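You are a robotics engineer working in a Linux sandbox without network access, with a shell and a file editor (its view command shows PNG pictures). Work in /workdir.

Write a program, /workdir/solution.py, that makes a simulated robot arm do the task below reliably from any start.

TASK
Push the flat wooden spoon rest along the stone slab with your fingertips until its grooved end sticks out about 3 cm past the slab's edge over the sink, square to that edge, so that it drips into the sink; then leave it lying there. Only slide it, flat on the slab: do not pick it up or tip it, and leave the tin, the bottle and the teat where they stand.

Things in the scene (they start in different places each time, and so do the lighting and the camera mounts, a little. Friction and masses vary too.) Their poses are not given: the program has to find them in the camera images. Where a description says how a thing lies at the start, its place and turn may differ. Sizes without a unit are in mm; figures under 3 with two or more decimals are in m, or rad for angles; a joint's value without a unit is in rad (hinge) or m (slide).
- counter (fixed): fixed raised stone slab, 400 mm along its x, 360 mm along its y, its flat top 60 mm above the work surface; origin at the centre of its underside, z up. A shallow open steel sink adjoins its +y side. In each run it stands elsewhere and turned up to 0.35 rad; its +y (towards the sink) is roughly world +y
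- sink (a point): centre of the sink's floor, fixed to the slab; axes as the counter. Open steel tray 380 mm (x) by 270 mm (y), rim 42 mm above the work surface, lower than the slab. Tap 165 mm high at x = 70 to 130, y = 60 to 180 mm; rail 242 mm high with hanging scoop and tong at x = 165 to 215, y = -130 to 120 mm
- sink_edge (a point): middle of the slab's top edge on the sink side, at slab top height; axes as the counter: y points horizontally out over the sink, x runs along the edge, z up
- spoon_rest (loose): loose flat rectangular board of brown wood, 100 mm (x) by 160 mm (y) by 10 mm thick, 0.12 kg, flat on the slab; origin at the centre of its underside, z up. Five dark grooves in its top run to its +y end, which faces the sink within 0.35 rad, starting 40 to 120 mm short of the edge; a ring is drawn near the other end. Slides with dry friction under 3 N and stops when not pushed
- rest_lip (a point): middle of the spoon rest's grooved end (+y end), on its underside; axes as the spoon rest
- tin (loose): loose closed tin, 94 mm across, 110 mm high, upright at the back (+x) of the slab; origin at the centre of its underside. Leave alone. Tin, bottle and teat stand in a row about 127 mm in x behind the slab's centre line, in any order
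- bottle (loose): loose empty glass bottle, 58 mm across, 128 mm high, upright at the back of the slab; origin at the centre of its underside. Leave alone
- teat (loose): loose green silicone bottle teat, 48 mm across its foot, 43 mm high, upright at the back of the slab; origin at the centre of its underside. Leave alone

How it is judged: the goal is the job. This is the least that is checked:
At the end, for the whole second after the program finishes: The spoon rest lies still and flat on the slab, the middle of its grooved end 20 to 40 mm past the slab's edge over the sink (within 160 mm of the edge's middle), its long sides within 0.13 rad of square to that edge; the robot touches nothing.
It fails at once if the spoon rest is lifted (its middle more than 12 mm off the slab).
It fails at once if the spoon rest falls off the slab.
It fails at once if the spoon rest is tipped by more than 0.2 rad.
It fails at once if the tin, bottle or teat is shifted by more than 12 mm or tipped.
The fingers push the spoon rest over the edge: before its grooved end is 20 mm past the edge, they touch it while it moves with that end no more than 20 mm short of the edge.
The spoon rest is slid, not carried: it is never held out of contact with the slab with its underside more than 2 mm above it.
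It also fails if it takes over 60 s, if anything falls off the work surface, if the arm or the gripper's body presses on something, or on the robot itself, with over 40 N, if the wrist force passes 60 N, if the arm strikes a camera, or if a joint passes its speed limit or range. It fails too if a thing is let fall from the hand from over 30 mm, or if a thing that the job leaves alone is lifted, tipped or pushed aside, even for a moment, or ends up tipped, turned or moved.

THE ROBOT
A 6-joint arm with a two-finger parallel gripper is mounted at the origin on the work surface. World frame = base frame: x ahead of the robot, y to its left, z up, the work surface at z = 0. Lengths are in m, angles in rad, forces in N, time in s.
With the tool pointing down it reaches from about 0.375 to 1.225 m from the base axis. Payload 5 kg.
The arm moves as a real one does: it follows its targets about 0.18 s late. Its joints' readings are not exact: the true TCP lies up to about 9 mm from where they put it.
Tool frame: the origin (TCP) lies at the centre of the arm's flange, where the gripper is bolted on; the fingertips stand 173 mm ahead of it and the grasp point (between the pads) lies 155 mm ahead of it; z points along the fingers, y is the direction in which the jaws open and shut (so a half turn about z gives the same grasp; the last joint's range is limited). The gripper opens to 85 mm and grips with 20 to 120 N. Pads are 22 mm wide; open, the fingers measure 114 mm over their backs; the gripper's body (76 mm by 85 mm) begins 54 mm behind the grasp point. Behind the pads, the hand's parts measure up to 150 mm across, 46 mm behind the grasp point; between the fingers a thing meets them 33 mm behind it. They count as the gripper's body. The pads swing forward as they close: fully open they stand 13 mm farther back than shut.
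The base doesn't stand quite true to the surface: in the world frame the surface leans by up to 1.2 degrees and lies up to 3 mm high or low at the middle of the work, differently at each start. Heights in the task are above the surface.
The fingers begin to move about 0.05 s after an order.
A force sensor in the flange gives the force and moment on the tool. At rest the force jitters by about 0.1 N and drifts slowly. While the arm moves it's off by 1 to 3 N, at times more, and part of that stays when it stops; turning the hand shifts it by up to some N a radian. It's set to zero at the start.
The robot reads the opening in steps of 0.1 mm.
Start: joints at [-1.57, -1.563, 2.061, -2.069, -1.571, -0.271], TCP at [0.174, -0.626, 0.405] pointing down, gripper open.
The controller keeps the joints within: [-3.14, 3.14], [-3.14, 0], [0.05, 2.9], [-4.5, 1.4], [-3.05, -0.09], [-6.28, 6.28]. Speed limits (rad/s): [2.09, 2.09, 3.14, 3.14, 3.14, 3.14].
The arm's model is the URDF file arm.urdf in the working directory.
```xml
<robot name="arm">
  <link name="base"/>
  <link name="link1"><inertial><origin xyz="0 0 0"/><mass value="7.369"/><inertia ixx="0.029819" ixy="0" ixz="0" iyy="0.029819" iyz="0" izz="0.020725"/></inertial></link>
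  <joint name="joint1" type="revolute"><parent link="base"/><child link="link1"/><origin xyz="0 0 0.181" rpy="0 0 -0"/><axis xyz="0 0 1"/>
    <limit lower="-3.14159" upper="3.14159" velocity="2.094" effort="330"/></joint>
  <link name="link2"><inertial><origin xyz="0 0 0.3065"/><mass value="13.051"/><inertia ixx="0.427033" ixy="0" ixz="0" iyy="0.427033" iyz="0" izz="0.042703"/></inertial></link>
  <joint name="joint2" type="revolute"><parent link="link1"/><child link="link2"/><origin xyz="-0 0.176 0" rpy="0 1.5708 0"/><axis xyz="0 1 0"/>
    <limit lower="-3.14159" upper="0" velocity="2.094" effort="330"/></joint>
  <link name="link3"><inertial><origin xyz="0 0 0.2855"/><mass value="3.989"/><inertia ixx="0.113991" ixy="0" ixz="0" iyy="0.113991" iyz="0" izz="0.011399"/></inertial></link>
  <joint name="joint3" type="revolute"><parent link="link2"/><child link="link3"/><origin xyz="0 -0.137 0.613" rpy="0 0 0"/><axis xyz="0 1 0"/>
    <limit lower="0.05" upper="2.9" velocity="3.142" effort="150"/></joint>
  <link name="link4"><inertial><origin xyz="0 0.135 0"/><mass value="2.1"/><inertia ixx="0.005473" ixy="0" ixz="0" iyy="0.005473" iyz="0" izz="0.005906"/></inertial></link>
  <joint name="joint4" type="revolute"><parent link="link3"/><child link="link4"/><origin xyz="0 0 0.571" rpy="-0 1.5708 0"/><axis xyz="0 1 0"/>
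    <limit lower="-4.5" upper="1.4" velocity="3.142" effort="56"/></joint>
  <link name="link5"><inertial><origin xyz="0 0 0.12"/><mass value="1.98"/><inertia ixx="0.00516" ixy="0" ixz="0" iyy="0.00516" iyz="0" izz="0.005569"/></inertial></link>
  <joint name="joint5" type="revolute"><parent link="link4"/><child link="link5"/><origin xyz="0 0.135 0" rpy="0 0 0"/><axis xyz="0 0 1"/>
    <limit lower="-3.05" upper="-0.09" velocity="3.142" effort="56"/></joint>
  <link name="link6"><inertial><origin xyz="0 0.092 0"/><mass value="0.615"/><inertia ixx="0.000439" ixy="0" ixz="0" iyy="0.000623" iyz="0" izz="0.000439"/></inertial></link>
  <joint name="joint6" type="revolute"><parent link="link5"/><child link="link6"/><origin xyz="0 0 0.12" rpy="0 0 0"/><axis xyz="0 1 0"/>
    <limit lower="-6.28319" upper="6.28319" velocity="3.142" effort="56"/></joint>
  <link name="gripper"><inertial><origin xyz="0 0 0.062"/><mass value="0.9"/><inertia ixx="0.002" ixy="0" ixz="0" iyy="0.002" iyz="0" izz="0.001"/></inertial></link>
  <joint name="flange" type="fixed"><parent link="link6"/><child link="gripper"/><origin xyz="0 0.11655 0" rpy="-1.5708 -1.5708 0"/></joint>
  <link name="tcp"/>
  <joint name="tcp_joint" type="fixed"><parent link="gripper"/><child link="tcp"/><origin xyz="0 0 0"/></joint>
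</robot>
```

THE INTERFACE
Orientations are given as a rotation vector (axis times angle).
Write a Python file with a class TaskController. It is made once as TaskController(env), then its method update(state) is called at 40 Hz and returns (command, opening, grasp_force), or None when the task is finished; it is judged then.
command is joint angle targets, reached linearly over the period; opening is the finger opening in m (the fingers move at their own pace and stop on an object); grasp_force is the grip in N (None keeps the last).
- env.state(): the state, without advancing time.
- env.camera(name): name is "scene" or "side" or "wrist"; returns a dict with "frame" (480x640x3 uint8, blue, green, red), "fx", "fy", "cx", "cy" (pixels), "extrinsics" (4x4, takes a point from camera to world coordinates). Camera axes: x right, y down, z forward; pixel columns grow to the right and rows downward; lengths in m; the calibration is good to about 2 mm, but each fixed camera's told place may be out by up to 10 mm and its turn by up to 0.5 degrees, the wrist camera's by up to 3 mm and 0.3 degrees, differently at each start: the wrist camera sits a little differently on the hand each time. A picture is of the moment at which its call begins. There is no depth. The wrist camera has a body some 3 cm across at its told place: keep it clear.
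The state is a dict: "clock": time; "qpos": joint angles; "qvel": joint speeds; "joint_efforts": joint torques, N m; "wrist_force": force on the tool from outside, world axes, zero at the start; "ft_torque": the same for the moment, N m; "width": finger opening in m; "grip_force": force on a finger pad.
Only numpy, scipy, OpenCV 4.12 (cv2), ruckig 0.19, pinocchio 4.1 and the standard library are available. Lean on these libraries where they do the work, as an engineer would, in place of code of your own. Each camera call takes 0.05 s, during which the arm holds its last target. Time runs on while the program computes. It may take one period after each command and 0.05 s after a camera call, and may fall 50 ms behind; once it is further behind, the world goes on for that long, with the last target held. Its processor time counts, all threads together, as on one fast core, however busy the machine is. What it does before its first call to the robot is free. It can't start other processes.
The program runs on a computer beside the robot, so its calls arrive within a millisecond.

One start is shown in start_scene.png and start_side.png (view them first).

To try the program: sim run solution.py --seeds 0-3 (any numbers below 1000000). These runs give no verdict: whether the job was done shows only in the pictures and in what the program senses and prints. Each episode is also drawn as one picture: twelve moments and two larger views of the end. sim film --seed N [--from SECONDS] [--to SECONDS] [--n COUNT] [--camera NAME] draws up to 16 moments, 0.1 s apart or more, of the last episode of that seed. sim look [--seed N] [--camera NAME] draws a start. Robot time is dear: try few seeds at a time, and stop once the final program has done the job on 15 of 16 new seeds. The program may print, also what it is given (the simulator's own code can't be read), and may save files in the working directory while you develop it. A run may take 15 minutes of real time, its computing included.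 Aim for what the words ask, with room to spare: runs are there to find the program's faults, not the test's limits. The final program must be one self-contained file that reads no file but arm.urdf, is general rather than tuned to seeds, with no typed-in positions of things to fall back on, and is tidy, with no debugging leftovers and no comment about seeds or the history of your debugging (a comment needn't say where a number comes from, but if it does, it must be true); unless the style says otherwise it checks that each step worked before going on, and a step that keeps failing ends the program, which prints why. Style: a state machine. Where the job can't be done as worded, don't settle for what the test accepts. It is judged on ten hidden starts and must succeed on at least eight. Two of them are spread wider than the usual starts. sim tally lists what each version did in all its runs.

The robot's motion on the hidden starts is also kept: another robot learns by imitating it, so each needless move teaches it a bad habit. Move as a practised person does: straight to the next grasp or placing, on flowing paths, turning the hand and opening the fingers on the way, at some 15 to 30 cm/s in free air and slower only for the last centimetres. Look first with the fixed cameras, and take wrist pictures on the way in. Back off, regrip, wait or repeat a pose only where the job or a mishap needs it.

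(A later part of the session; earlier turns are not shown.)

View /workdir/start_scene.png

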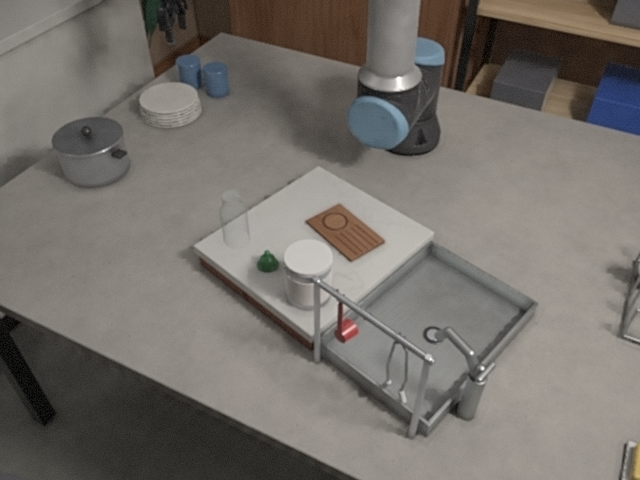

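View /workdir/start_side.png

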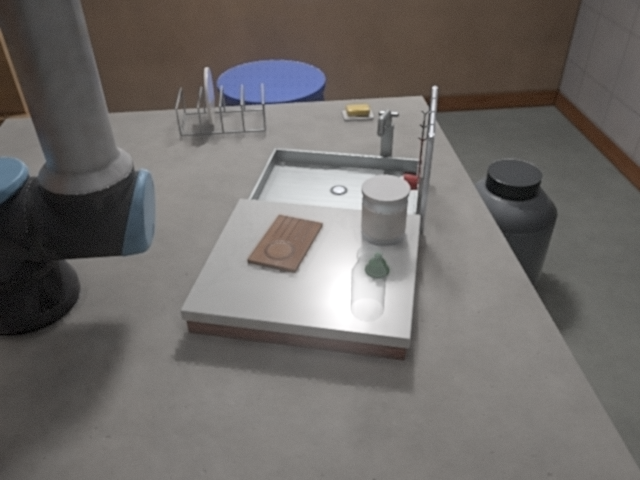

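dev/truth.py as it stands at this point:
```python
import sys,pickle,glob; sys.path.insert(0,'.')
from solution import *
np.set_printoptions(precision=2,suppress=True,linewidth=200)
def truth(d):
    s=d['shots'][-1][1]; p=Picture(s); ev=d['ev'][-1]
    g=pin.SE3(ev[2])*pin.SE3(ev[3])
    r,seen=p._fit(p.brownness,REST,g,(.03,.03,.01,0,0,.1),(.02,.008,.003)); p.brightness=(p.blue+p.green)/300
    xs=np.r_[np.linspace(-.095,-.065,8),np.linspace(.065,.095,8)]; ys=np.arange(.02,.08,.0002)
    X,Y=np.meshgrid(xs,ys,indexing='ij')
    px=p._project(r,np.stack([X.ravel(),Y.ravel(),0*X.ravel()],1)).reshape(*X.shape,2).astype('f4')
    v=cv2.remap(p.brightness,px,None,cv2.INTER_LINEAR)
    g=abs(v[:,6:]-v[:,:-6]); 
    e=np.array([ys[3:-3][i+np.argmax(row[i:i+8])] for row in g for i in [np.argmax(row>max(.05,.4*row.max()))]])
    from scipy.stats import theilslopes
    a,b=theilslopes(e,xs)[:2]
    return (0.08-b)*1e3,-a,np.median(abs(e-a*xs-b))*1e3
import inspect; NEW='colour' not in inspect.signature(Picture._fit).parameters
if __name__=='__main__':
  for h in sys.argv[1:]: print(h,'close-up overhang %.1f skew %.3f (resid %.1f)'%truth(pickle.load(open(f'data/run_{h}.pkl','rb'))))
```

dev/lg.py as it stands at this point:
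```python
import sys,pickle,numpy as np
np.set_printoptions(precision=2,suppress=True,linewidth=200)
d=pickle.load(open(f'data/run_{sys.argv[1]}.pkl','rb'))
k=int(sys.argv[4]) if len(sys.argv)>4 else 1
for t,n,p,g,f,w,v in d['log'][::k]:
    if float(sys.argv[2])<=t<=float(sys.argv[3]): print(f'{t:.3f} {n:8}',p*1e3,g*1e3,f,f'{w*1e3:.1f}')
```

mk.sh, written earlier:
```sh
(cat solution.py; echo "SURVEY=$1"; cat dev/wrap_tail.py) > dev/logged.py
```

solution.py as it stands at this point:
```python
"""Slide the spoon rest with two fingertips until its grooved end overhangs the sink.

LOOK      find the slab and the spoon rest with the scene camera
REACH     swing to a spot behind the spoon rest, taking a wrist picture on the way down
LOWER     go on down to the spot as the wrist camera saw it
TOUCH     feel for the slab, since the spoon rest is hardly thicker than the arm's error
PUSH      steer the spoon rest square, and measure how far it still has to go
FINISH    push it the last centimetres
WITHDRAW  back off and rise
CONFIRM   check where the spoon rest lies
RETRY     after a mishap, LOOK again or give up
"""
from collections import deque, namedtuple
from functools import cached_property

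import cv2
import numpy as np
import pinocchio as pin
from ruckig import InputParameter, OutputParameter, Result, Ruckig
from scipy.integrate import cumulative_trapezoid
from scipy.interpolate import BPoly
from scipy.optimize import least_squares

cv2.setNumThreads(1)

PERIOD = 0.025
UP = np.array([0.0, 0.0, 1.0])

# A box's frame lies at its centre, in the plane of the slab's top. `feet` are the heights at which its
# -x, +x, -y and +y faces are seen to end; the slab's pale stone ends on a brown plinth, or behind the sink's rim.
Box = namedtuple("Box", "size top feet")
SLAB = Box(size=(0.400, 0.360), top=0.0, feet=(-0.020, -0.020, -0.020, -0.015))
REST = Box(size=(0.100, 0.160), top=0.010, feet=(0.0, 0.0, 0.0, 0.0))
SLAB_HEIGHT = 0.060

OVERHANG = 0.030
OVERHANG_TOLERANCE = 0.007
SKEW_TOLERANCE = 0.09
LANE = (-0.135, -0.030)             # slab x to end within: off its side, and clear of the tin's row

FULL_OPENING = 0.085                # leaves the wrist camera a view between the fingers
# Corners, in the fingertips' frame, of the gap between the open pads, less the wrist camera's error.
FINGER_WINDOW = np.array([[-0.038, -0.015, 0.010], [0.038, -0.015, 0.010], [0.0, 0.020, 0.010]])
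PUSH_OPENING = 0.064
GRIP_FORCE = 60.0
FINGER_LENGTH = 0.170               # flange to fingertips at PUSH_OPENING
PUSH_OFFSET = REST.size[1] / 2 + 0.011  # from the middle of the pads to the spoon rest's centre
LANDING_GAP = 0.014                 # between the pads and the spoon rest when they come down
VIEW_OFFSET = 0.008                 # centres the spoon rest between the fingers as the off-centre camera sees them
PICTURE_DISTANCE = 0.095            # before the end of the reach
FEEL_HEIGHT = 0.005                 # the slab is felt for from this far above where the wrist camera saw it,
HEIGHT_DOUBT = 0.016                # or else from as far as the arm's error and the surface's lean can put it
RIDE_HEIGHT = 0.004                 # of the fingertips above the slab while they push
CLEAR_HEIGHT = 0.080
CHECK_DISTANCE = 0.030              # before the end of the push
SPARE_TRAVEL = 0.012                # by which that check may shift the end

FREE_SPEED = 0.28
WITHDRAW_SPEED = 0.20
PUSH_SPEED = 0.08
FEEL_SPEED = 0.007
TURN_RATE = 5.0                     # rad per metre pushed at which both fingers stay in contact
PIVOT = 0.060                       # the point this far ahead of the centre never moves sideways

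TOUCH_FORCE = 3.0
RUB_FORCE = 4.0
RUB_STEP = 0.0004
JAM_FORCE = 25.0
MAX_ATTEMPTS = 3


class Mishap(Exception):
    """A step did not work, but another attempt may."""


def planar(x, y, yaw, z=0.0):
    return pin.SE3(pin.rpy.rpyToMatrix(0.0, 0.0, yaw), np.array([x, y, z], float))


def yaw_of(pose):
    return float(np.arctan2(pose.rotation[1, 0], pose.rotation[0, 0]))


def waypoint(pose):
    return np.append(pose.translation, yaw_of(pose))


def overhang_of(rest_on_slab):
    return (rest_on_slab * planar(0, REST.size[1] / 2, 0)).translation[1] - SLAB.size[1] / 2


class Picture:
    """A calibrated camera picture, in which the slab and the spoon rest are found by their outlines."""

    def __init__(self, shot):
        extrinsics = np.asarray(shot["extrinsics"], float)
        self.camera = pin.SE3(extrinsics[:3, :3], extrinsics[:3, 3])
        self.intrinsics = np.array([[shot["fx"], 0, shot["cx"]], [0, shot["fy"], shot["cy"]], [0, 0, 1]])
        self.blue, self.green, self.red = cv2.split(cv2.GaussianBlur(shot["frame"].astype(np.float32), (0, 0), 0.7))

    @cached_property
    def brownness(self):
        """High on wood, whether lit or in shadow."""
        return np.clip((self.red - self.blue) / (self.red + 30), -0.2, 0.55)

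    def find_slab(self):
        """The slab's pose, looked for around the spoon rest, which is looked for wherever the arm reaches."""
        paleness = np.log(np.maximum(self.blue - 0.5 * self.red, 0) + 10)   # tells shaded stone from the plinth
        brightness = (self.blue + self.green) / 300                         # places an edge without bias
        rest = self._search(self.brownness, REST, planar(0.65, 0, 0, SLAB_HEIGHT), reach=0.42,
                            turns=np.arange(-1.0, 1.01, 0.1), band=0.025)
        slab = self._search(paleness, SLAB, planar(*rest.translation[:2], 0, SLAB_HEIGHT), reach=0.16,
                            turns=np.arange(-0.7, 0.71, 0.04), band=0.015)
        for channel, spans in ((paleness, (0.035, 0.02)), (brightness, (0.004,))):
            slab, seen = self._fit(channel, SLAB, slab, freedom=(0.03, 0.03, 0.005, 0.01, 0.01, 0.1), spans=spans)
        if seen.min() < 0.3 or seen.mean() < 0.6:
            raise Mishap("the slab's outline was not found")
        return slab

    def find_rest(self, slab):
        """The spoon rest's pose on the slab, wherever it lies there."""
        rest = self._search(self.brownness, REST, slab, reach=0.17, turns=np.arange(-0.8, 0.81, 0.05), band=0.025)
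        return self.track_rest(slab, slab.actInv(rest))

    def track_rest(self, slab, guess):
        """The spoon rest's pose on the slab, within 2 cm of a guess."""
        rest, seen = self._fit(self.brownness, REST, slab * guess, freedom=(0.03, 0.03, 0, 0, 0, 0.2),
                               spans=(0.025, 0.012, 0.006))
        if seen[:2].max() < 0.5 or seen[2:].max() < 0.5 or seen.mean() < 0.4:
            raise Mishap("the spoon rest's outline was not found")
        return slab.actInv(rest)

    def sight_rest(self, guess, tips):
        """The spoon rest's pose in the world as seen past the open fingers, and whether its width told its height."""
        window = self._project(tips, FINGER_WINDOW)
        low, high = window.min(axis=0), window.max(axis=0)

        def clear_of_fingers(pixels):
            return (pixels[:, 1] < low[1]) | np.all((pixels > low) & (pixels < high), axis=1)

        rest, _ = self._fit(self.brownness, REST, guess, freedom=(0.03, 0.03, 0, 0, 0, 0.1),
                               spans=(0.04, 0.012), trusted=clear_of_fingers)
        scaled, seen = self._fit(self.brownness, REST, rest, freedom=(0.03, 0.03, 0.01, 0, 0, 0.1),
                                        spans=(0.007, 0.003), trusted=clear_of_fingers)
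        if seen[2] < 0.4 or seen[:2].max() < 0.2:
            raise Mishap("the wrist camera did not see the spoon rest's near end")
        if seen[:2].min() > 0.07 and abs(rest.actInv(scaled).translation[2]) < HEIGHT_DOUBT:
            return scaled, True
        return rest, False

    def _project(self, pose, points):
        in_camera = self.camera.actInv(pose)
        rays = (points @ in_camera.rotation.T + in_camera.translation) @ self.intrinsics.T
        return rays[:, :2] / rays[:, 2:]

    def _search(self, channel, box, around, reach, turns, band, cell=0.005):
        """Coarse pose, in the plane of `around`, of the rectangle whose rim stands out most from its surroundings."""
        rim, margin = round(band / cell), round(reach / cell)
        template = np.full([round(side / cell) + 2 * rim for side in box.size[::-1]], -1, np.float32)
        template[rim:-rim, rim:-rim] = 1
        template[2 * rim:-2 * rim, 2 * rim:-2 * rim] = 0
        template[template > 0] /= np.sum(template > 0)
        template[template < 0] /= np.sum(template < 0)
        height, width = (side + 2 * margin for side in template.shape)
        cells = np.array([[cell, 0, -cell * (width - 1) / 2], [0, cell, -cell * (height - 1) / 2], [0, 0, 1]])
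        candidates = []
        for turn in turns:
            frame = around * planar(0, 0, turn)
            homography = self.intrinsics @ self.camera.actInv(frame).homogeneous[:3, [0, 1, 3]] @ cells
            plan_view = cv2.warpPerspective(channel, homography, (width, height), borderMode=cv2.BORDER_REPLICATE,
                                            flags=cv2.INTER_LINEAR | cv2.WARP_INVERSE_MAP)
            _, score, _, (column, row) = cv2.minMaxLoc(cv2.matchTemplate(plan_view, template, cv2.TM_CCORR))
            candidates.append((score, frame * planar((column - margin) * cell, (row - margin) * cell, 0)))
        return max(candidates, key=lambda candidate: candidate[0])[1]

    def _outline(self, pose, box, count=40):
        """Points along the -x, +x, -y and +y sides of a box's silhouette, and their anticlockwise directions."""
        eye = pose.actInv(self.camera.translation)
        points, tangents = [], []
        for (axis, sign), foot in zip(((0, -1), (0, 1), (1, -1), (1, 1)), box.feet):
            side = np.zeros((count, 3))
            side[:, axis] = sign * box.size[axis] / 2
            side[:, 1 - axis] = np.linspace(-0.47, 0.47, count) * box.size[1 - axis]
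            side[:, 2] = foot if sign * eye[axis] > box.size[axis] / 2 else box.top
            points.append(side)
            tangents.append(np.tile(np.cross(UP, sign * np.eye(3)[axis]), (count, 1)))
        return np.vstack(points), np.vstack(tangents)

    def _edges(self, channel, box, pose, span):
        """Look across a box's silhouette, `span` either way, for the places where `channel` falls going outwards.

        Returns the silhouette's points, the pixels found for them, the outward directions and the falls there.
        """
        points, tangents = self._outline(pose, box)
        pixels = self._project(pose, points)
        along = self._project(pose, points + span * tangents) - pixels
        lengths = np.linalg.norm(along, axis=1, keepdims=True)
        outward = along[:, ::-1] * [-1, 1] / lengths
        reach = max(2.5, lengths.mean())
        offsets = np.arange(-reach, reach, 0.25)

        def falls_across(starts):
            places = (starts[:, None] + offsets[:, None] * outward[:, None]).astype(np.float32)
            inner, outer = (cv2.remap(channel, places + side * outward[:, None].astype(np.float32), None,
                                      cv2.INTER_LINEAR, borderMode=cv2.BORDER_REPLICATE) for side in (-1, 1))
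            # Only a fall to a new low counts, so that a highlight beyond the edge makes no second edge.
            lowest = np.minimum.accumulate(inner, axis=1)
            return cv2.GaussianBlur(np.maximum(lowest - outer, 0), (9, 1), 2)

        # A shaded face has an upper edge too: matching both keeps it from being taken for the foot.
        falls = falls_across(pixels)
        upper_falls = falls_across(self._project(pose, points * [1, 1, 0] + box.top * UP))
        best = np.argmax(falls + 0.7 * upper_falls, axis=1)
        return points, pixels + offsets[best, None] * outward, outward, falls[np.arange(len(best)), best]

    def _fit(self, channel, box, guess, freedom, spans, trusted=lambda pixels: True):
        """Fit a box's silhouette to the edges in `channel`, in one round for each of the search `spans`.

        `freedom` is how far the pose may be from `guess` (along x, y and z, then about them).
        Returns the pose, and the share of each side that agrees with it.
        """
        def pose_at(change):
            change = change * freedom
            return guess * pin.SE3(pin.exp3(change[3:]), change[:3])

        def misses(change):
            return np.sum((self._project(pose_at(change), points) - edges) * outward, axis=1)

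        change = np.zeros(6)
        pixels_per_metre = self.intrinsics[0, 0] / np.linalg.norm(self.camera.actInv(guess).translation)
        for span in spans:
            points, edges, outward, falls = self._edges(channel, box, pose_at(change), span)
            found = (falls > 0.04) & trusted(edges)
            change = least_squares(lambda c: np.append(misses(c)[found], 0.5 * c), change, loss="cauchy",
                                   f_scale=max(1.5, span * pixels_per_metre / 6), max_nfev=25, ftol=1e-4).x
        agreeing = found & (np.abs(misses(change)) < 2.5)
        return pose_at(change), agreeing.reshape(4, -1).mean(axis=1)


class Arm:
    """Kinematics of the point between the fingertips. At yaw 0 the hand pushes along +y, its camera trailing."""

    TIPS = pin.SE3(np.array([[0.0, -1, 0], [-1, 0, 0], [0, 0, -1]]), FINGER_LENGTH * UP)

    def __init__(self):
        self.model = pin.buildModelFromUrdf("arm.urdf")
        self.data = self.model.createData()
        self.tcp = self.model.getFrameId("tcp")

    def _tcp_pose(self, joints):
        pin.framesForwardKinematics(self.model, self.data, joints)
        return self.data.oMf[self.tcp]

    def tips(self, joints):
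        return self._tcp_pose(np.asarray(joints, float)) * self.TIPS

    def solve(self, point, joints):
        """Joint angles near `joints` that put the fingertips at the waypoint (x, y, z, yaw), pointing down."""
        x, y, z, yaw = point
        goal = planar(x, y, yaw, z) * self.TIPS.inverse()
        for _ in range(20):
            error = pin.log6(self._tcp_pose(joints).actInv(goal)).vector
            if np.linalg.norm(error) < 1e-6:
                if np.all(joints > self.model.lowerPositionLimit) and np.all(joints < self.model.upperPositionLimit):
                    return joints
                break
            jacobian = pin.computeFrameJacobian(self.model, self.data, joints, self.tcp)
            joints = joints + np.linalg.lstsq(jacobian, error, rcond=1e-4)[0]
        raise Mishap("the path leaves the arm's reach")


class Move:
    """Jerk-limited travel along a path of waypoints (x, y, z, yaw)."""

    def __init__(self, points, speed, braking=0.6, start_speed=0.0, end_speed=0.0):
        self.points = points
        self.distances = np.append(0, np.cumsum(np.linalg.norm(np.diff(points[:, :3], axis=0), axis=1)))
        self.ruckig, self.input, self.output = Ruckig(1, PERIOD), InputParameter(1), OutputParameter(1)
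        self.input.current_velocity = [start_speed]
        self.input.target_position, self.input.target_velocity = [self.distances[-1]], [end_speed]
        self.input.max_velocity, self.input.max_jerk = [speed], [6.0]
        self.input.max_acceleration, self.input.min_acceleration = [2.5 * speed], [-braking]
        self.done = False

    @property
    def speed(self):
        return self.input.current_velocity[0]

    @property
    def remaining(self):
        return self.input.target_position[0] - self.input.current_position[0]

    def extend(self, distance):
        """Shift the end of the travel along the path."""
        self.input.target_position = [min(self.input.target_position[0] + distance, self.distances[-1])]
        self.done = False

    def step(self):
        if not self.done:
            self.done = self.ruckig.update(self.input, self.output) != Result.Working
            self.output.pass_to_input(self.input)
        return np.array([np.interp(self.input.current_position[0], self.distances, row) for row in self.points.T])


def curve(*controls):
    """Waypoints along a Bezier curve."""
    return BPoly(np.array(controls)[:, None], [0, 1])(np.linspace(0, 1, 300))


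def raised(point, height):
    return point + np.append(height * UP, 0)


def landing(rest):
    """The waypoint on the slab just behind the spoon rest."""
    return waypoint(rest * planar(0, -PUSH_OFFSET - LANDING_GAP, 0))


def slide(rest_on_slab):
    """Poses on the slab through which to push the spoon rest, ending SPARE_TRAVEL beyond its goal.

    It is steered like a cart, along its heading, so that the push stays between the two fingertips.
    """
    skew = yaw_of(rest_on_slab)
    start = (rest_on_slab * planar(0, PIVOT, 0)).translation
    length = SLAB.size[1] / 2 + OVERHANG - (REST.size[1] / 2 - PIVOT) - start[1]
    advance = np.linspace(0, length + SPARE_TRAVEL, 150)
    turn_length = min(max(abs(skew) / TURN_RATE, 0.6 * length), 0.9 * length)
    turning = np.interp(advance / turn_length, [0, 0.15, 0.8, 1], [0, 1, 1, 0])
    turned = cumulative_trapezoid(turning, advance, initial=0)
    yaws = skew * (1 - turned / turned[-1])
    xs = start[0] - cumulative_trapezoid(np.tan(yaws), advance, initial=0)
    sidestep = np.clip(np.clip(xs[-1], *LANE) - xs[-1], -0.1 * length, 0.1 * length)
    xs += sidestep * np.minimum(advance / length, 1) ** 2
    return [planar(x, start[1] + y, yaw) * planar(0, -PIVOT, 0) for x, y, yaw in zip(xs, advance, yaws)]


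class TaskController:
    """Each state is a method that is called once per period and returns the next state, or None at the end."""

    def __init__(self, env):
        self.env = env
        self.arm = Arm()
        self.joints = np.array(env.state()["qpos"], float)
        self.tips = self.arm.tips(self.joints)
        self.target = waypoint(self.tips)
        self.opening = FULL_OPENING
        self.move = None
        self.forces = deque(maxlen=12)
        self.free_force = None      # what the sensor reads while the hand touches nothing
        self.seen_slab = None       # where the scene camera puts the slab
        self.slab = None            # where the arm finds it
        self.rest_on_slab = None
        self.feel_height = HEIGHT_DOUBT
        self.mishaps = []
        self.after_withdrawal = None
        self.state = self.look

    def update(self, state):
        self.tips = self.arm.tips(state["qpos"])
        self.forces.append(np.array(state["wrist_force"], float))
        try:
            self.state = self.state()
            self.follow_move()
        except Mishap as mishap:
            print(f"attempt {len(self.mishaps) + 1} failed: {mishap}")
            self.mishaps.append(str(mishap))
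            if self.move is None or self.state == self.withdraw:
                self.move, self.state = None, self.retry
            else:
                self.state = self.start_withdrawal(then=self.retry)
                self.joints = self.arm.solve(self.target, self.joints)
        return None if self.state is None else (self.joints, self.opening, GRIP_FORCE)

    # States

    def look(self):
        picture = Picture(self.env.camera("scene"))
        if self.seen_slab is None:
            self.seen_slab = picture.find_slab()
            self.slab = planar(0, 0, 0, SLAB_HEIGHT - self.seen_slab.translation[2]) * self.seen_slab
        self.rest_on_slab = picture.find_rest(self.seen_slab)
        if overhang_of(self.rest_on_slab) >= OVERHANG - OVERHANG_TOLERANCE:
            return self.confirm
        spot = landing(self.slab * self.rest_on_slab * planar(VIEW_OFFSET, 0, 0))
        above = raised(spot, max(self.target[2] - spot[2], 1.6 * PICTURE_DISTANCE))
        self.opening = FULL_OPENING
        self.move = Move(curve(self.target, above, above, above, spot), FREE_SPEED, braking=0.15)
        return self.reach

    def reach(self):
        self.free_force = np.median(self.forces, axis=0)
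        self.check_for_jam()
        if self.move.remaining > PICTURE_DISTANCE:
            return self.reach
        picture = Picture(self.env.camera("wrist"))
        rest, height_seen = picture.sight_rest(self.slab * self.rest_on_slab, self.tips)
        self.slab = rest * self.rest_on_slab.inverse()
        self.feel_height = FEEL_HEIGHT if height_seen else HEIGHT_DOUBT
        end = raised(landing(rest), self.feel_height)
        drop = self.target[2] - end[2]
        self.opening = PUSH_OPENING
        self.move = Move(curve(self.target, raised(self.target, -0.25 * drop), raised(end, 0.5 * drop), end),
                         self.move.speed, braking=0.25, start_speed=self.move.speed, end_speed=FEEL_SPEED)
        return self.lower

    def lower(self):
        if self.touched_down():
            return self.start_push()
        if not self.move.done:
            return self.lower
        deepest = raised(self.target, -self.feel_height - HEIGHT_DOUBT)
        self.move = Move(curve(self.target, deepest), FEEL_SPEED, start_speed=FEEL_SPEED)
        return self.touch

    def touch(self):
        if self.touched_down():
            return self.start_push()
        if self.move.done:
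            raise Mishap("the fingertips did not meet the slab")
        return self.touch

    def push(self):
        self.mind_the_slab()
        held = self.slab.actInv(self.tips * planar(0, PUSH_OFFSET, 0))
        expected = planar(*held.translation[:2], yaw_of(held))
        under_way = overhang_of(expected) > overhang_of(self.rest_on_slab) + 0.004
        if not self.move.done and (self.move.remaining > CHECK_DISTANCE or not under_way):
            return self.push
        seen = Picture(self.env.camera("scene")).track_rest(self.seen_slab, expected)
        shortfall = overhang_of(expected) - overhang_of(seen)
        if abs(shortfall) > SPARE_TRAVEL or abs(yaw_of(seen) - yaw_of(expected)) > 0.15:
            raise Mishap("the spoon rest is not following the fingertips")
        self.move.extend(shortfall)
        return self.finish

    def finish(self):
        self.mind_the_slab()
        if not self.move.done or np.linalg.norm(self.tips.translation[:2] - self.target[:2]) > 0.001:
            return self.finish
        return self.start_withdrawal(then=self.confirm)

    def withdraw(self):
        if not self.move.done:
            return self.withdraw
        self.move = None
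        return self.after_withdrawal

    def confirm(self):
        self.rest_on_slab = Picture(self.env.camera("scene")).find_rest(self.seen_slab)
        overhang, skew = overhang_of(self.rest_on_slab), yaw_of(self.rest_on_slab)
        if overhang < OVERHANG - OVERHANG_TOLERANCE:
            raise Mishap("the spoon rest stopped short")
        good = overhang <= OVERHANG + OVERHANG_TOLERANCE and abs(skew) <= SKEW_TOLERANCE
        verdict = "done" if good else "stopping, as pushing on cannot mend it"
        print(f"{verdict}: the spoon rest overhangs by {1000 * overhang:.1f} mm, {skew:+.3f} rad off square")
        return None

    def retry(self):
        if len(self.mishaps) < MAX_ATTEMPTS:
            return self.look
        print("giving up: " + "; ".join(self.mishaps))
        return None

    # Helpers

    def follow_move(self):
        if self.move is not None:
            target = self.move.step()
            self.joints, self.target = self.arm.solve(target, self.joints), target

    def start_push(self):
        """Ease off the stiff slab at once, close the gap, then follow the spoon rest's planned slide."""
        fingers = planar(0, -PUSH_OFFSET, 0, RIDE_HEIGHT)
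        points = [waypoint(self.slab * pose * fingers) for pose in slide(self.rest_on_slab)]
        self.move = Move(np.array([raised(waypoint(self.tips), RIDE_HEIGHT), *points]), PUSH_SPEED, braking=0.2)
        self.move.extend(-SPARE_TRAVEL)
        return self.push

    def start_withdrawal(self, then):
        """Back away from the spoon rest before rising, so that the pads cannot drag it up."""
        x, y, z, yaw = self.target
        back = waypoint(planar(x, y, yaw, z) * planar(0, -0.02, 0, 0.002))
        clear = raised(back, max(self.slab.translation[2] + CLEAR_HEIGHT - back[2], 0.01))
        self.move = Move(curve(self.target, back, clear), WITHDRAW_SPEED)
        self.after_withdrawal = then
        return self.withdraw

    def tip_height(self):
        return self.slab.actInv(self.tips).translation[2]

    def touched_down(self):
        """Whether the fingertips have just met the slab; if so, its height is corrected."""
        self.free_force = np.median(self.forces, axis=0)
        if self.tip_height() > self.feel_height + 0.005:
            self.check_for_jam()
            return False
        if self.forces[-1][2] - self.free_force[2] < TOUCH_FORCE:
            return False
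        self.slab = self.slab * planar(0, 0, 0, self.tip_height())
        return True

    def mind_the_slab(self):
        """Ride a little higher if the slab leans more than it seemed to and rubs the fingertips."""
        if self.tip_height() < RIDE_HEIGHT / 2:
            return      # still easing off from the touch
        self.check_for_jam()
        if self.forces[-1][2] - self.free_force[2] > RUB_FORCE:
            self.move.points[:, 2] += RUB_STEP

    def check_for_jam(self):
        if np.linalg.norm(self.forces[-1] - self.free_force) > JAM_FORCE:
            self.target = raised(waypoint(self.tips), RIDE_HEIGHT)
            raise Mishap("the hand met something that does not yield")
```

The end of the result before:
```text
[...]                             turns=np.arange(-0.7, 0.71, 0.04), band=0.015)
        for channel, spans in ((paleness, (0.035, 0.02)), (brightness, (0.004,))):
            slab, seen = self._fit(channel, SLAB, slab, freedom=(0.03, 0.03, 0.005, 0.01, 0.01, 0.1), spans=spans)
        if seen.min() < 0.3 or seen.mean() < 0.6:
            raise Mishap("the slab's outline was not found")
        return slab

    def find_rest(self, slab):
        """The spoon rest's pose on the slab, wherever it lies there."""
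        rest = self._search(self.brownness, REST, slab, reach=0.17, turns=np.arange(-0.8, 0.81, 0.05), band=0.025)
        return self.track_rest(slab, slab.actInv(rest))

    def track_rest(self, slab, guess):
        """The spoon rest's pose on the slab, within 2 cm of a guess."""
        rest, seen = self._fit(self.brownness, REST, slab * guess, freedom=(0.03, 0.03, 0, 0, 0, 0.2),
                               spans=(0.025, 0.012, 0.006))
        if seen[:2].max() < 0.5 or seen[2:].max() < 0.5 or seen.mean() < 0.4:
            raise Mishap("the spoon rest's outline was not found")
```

```bash
cd /workdir; python3 - <<'E'
s=open('solution.py').read()
s=s.replace("# slab x to end within: off its side, and clear of the tin's row","# range of slab x to end in, away from the slab's side and the tin's row")
s=s.replace("# the point this far ahead of the centre never moves sideways","# the point this far ahead of the centre is steered along the heading")
open('solution.py','w').write(s)
E
sh dev/mk.sh 1; cp dev/logged.py dev/stress.py; cat >> dev/stress.py <<'E'
_slide=slide; CALLS=[]
def slide(r):
    CALLS.append(np.sign(yaw_of(r)))
    if len(CALLS)>1:
        P=_slide(r)
        if CALLS[0]<0: P=[planar(0,0,0,-0.006*i/len(P))*p for i,p in enumerate(P)]
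        return P
    p=r*planar(0,PIVOT,0); P=[]
    while overhang_of(p*planar(0,-PIVOT,0))<-0.040+SPARE_TRAVEL:
        P.append(p*planar(0,-PIVOT,0)); p=p*planar(0,.001,CALLS[0]*.0045*(abs(yaw_of(p))<.47))
    return P
_sight=Picture.sight_rest
def _s(self,g,t):
    r,ok=_sight(self,g,t); return r,ok and not (CALLS and CALLS[0]>0)
Picture.sight_rest=_s
E
sim run dev/stress.py --seeds 5,10 | tee dev/out.txt; python3 dev/truth.py $(awk '/ log /{print $2}' dev/out.txt)
```

```text
seed 5: stopped at 11.70 s: the force at the wrist passed 60 N (11.7 s)
  peaks (forces smoothed over 0.04 s; joint_speed as a share of its limit): {'wrist_N': 61.9, 'joint_speed': 0.37}
  printed:
    0.00 end look cpu 87 slab [ 529.9  101.3   60.  -148.8] 0.016 rest [ -88.3   11.4   -0.  -313.6]
    3.12 end reach cpu 29 slab [ 529.7  100.3   60.6 -165.4] 0.005 rest [ -88.3   11.4   -0.  -313.6]
    4.03 end lower cpu 0 slab [ 529.7  100.3   60.6 -165.4] 0.005 rest [ -88.3   11.4   -0.  -313.6]
    4.80 end touch cpu 0 slab [ 529.7  100.3   61.5 -165.4] 0.005 rest [ -88.3   11.4   -0.  -313.6]
    5.67 end push cpu 14 slab [ 529.7  100.3   61.5 -165.4] 0.005 rest [ -88.3   11.4   -0.  -313.6]
    attempt 1 failed: the spoon rest stopped short
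    7.38 end confirm cpu 20 slab [ 529.7  100.3   61.5 -165.4] 0.005 rest [ -68.9   69.1   -0.  -479.6]
    7.47 end look cpu 20 slab [ 529.7  100.3   61.5 -165.4] 0.005 rest [ -68.9   69.1   -0.  -479.6]
    8.28 end reach cpu 28 slab [ 529.9  102.5   60.6 -157.5] 0.005 rest [ -68.9   69.1   -0.  -479.6]
    9.20 end lower cpu 0 slab [ 529.9  102.5   60.6 -157.5] 0.005 rest [ -68.9   69.1   -0.  -479.6]
    9.97 end touch cpu 0 slab [ 529.9  102.5   61.5 -157.5] 0.005 rest [ -68.9   69.1   -0.  -479.6]
    11.30 end push cpu 20 slab [ 529.9  102.5   61.5 -157.5] 0.005 rest [ -68.9   69.1   -0.  -479.6]
seed 10: ran (19.45 s)
  peaks (forces smoothed over 0.04 s; joint_speed as a share of its limit): {'wrist_N': 25.9, 'joint_speed': 0.28}
  printed:
    0.00 end look cpu 90 slab [ 551.4  -34.6   60.  -251.9] 0.016 rest [-72.9  -3.3   0.  239.7]
    2.75 end reach cpu 31 slab [ 554.   -48.1   62.2 -251.3] 0.005 rest [-72.9  -3.3   0.  239.7]
    3.67 end lower cpu 0 slab [ 554.   -48.1   62.2 -251.3] 0.005 rest [-72.9  -3.3   0.  239.7]
    4.28 end touch cpu 0 slab [ 554.   -48.1   64.3 -251.3] 0.005 rest [-72.9  -3.3   0.  239.7]
    5.38 end push cpu 14 slab [ 554.   -48.1   64.3 -251.3] 0.005 rest [-72.9  -3.3   0.  239.7]
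    attempt 1 failed: the spoon rest stopped short
    7.05 end confirm cpu 18 slab [ 554.   -48.1   64.3 -251.3] 0.005 rest [-89.   69.   -0.  473.7]
    7.15 end look cpu 22 slab [ 554.   -48.1   64.3 -251.3] 0.005 rest [-89.   69.1  -0.  474.3]
    7.95 end reach cpu 33 slab [ 553.5  -45.1   61.9 -251.3] 0.016 rest [-89.   69.1  -0.  474.3]
    8.80 end lower cpu 0 slab [ 553.5  -45.1   61.9 -251.3] 0.016 rest [-89.   69.1  -0.  474.3]
    11.00 end touch cpu 3 slab [ 553.5  -45.1   63.8 -251.3] 0.016 rest [-89.   69.1  -0.  474.3]
    12.32 end push cpu 13 slab [ 553.5  -45.1   63.8 -251.3] 0.016 rest [-89.   69.1  -0.  474.3]
    done: the spoon rest overhangs by 33.5 mm, -0.003 rad off square
    13.95 end confirm cpu 18 slab [ 553.5  -45.1   63.8 -251.3] 0.016 rest [-132.4  133.5   -0.    -2.6]
    SURVEY slab height at end vs plane: -0.1 mm tilt [0.64 0.57]
    log 7f6f69
seed 5 drawn, picture: /workdir/pics/film_25_5.png
seed 10 drawn, picture: /workdir/pics/film_25_10.png
2 run
7f6f69 close-up overhang 32.7 skew -0.145 (resid 12.6)
```

```bash
cd /workdir; python3 - <<'E'
s=open('solution.py').read()
def rep(a,b):
    global s
    assert s.count(a)==1,a
    s=s.replace(a,b)
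rep("if self.tip_height() < RIDE_HEIGHT / 2:","if self.move.travelled < LANDING_GAP / 3:")
rep('''    @property
    def remaining(self):
        return self.input.target_position[0] - self.input.current_position[0]
''','''    @property
    def travelled(self):
        return self.input.current_position[0]

    @property
    def remaining(self):
        return self.input.target_position[0] - self.travelled
''')
rep("np.interp(self.input.current_position[0],","np.interp(self.travelled,")
open('solution.py','w').write(s)
E
tail -n +$(grep -n '^_slide=' dev/stress.py | cut -d: -f1) dev/stress.py > dev/st_tail.py; sh dev/mk.sh 0; cat dev/logged.py dev/st_tail.py > dev/stress.py; sim run dev/stress.py --seeds 5; python3 dev/lg.py 452776 10.6 12.2 2
```

View /workdir/pics/film_25_10.png

```text
seed 5: ran (18.47 s)
  peaks (forces smoothed over 0.04 s; joint_speed as a share of its limit): {'wrist_N': 34.95, 'joint_speed': 0.37}
  printed:
    0.00 end look cpu 82 slab [ 529.9  101.3   60.  -148.8] 0.016 rest [ -88.3   11.4   -0.  -313.6]
    3.12 end reach cpu 25 slab [ 529.7  100.3   60.6 -165.4] 0.005 rest [ -88.3   11.4   -0.  -313.6]
    4.03 end lower cpu 0 slab [ 529.7  100.3   60.6 -165.4] 0.005 rest [ -88.3   11.4   -0.  -313.6]
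    4.80 end touch cpu 1 slab [ 529.7  100.3   61.5 -165.4] 0.005 rest [ -88.3   11.4   -0.  -313.6]
    5.67 end push cpu 17 slab [ 529.7  100.3   61.5 -165.4] 0.005 rest [ -88.3   11.4   -0.  -313.6]
    attempt 1 failed: the spoon rest stopped short
    7.38 end confirm cpu 18 slab [ 529.7  100.3   61.5 -165.4] 0.005 rest [ -68.9   69.1   -0.  -479.6]
    7.47 end look cpu 23 slab [ 529.7  100.3   61.5 -165.4] 0.005 rest [ -68.9   69.1   -0.  -479.6]
    8.28 end reach cpu 23 slab [ 529.9  102.5   60.6 -157.5] 0.005 rest [ -68.9   69.1   -0.  -479.6]
    9.20 end lower cpu 0 slab [ 529.9  102.5   60.6 -157.5] 0.005 rest [ -68.9   69.1   -0.  -479.6]
    9.97 end touch cpu 2 slab [ 529.9  102.5   61.5 -157.5] 0.005 rest [ -68.9   69.1   -0.  -479.6]
    11.30 end push cpu 13 slab [ 529.9  102.5   61.5 -157.5] 0.005 rest [ -68.9   69.1   -0.  -479.6]
    attempt 2 failed: the hand met something that does not yield
    12.53 end look cpu 23 slab [ 529.9  102.5   61.5 -157.5] 0.005 rest [-35.4 112.1  -0.  -42.8]
    13.32 end reach cpu 26 slab [ 530.7  102.    61.7 -161.9] 0.005 rest [-35.4 112.1  -0.  -42.8]
    14.22 end lower cpu 0 slab [ 530.7  102.    61.7 -161.9] 0.005 rest [-35.4 112.1  -0.  -42.8]
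    15.07 end touch cpu 1 slab [ 530.7  102.    62.1 -161.9] 0.005 rest [-35.4 112.1  -0.  -42.8]
    15.72 end push cpu 17 slab [ 530.7  102.    62.1 -161.9] 0.005 rest [-35.4 112.1  -0.  -42.8]
    done: the spoon rest overhangs by 29.6 mm, -0.001 rad off square
    17.12 end confirm cpu 22 slab [ 530.7  102.    62.1 -161.9] 0.005 rest [-33.8 129.6  -0.   -1.4]
    log 452776
seed 5 drawn, picture: /workdir/pics/film_26_5.png
1 run
10.600 push     [ 423.42  110.15   65.69 -617.7 ] [ 438.07  113.52   65.01 -549.76] [ 2.25 -0.21  0.05] 64.0
10.650 push     [ 426.86  111.29   65.56 -603.21] [ 442.04  113.94   64.83 -528.28] [ 2.46  0.3  -0.54] 64.0
10.700 push     [ 430.53  112.11   65.41 -586.1 ] [ 446.    114.45   64.66 -506.7 ] [ 1.65 -1.    0.3 ] 64.0
10.750 push     [ 434.33  112.76   65.25 -567.29] [ 449.96  115.02   64.48 -485.01] [3.04 0.14 0.09] 64.0
10.800 push     [ 438.2   113.34   65.08 -547.39] [ 453.9   115.67   64.31 -463.23] [ 3.47 -0.29  0.07] 64.0
10.850 push     [ 442.1   113.89   64.9  -526.78] [ 457.83  116.4    64.13 -441.35] [ 2.65 -0.71  0.27] 64.0
10.900 push     [ 446.04  114.45   64.74 -505.72] [ 461.74  117.21   63.96 -419.38] [ 1.04 -0.57  0.4 ] 64.0
10.950 push     [ 449.97  115.07   64.56 -484.33] [ 465.64  118.09   63.79 -397.33] [2.64 0.07 0.46] 64.0
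11.000 push     [ 453.9   115.74   64.39 -462.73] [ 469.52  119.06   63.62 -375.2 ] [ 2.55 -0.35  0.55] 64.0
11.050 push     [ 457.81  116.49   64.21 -440.96] [ 473.37  120.11   63.45 -352.99] [2.9  0.02 1.29] 64.0
11.100 push     [ 461.72  117.31   64.04 -419.06] [ 477.2   121.25   63.28 -330.7 ] [ 2.55  0.22 -0.15] 64.0
11.150 push     [ 465.62  118.2    63.87 -397.05] [ 481.01  122.47   63.11 -308.35] [ 2.96 -0.12 -0.31] 64.0
11.200 push     [ 469.5   119.16   63.7  -374.95] [ 484.79  123.77   62.95 -285.94] [ 2.56 -0.37  0.37] 64.0
11.250 push     [ 473.34  120.22   63.53 -352.75] [ 488.53  125.16   62.78 -263.46] [1.85 0.42 0.31] 64.0
11.300 push     [ 477.17  121.35   63.36 -330.48] [ 492.25  126.64   62.62 -240.94] [ 1.41  0.91 -0.21] 64.0
11.400 finish   [ 484.39  123.7    63.06 -288.39] [ 495.93  128.21   62.46 -218.37] [ 2.13  0.27 -0.45] 64.0
11.450 finish   [ 487.17  124.71   62.91 -271.82] [ 499.49  130.01   62.29 -196.4 ] [ 0.89 -0.11  0.7 ] 64.0
11.500 finish   [ 490.    125.82   62.75 -254.39] [ 502.68  132.39   62.1  -176.88] [ 0.73 -0.   -0.09] 64.0
11.550 finish   [ 493.01  127.04   62.61 -235.58] [ 504.97  135.28   62.3  -163.14] [-7.29 -6.56 11.25] 64.0
11.600 withdraw [ 496.04  128.37   62.5  -216.48] [ 494.52  127.67   66.54 -225.97] [-20.13 -13.51  26.32] 64.0
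11.650 withdraw [ 498.32  129.54   62.75 -202.62] [ 494.43  127.28   66.59 -225.97] [-8.09 -6.63 14.31] 64.0
11.700 withdraw [ 498.27  129.75   63.76 -205.14] [ 494.11  125.89   66.89 -225.97] [2.4  0.7  0.71] 64.0
11.750 withdraw [ 497.13  129.13   64.74 -211.36] [ 493.55  123.46   67.94 -225.97] [ 0.8  -0.54 -0.84] 64.0
11.800 withdraw [ 496.02  128.13   65.52 -216.58] [ 492.86  120.46   70.4  -225.97] [ 1.02 -0.4  -0.12] 64.0
11.850 withdraw [ 495.11  126.71   66.32 -220.06] [ 492.18  117.47   74.6  -225.97] [ 1.99 -0.05  0.36] 64.0
11.900 withdraw [ 494.28  124.8    67.51 -222.42] [ 491.58  114.85   80.46 -225.97] [ 2.17 -0.52 -0.67] 64.0
11.950 withdraw [ 493.49  122.48   69.52 -223.85] [ 491.08  112.68   87.84 -225.97] [ 1.8   0.14 -1.21] 64.0
12.000 withdraw [ 492.77  119.98   72.7  -224.73] [ 490.68  110.97   96.5  -225.97] [ 2.39 -0.3  -1.15] 64.0
12.050 withdraw [ 492.14  117.52   77.22 -225.27] [ 490.41  109.77  105.76 -225.97] [ 2.31  0.58 -0.82] 64.0
12.100 withdraw [ 491.63  115.25   83.11 -225.6 ] [ 490.23  108.99  114.83 -225.97] [ 2.68  0.72 -0.41] 64.0
12.150 withdraw [ 491.25  113.3    90.19 -225.8 ] [ 490.13  108.55  122.94 -225.97] [ 1.97 -0.2   1.02] 64.0
12.200 withdraw [ 491.01  111.72   98.1  -225.92] [ 490.08  108.33  129.59 -225.97] [ 2.87 -0.74  0.86] 64.0
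```

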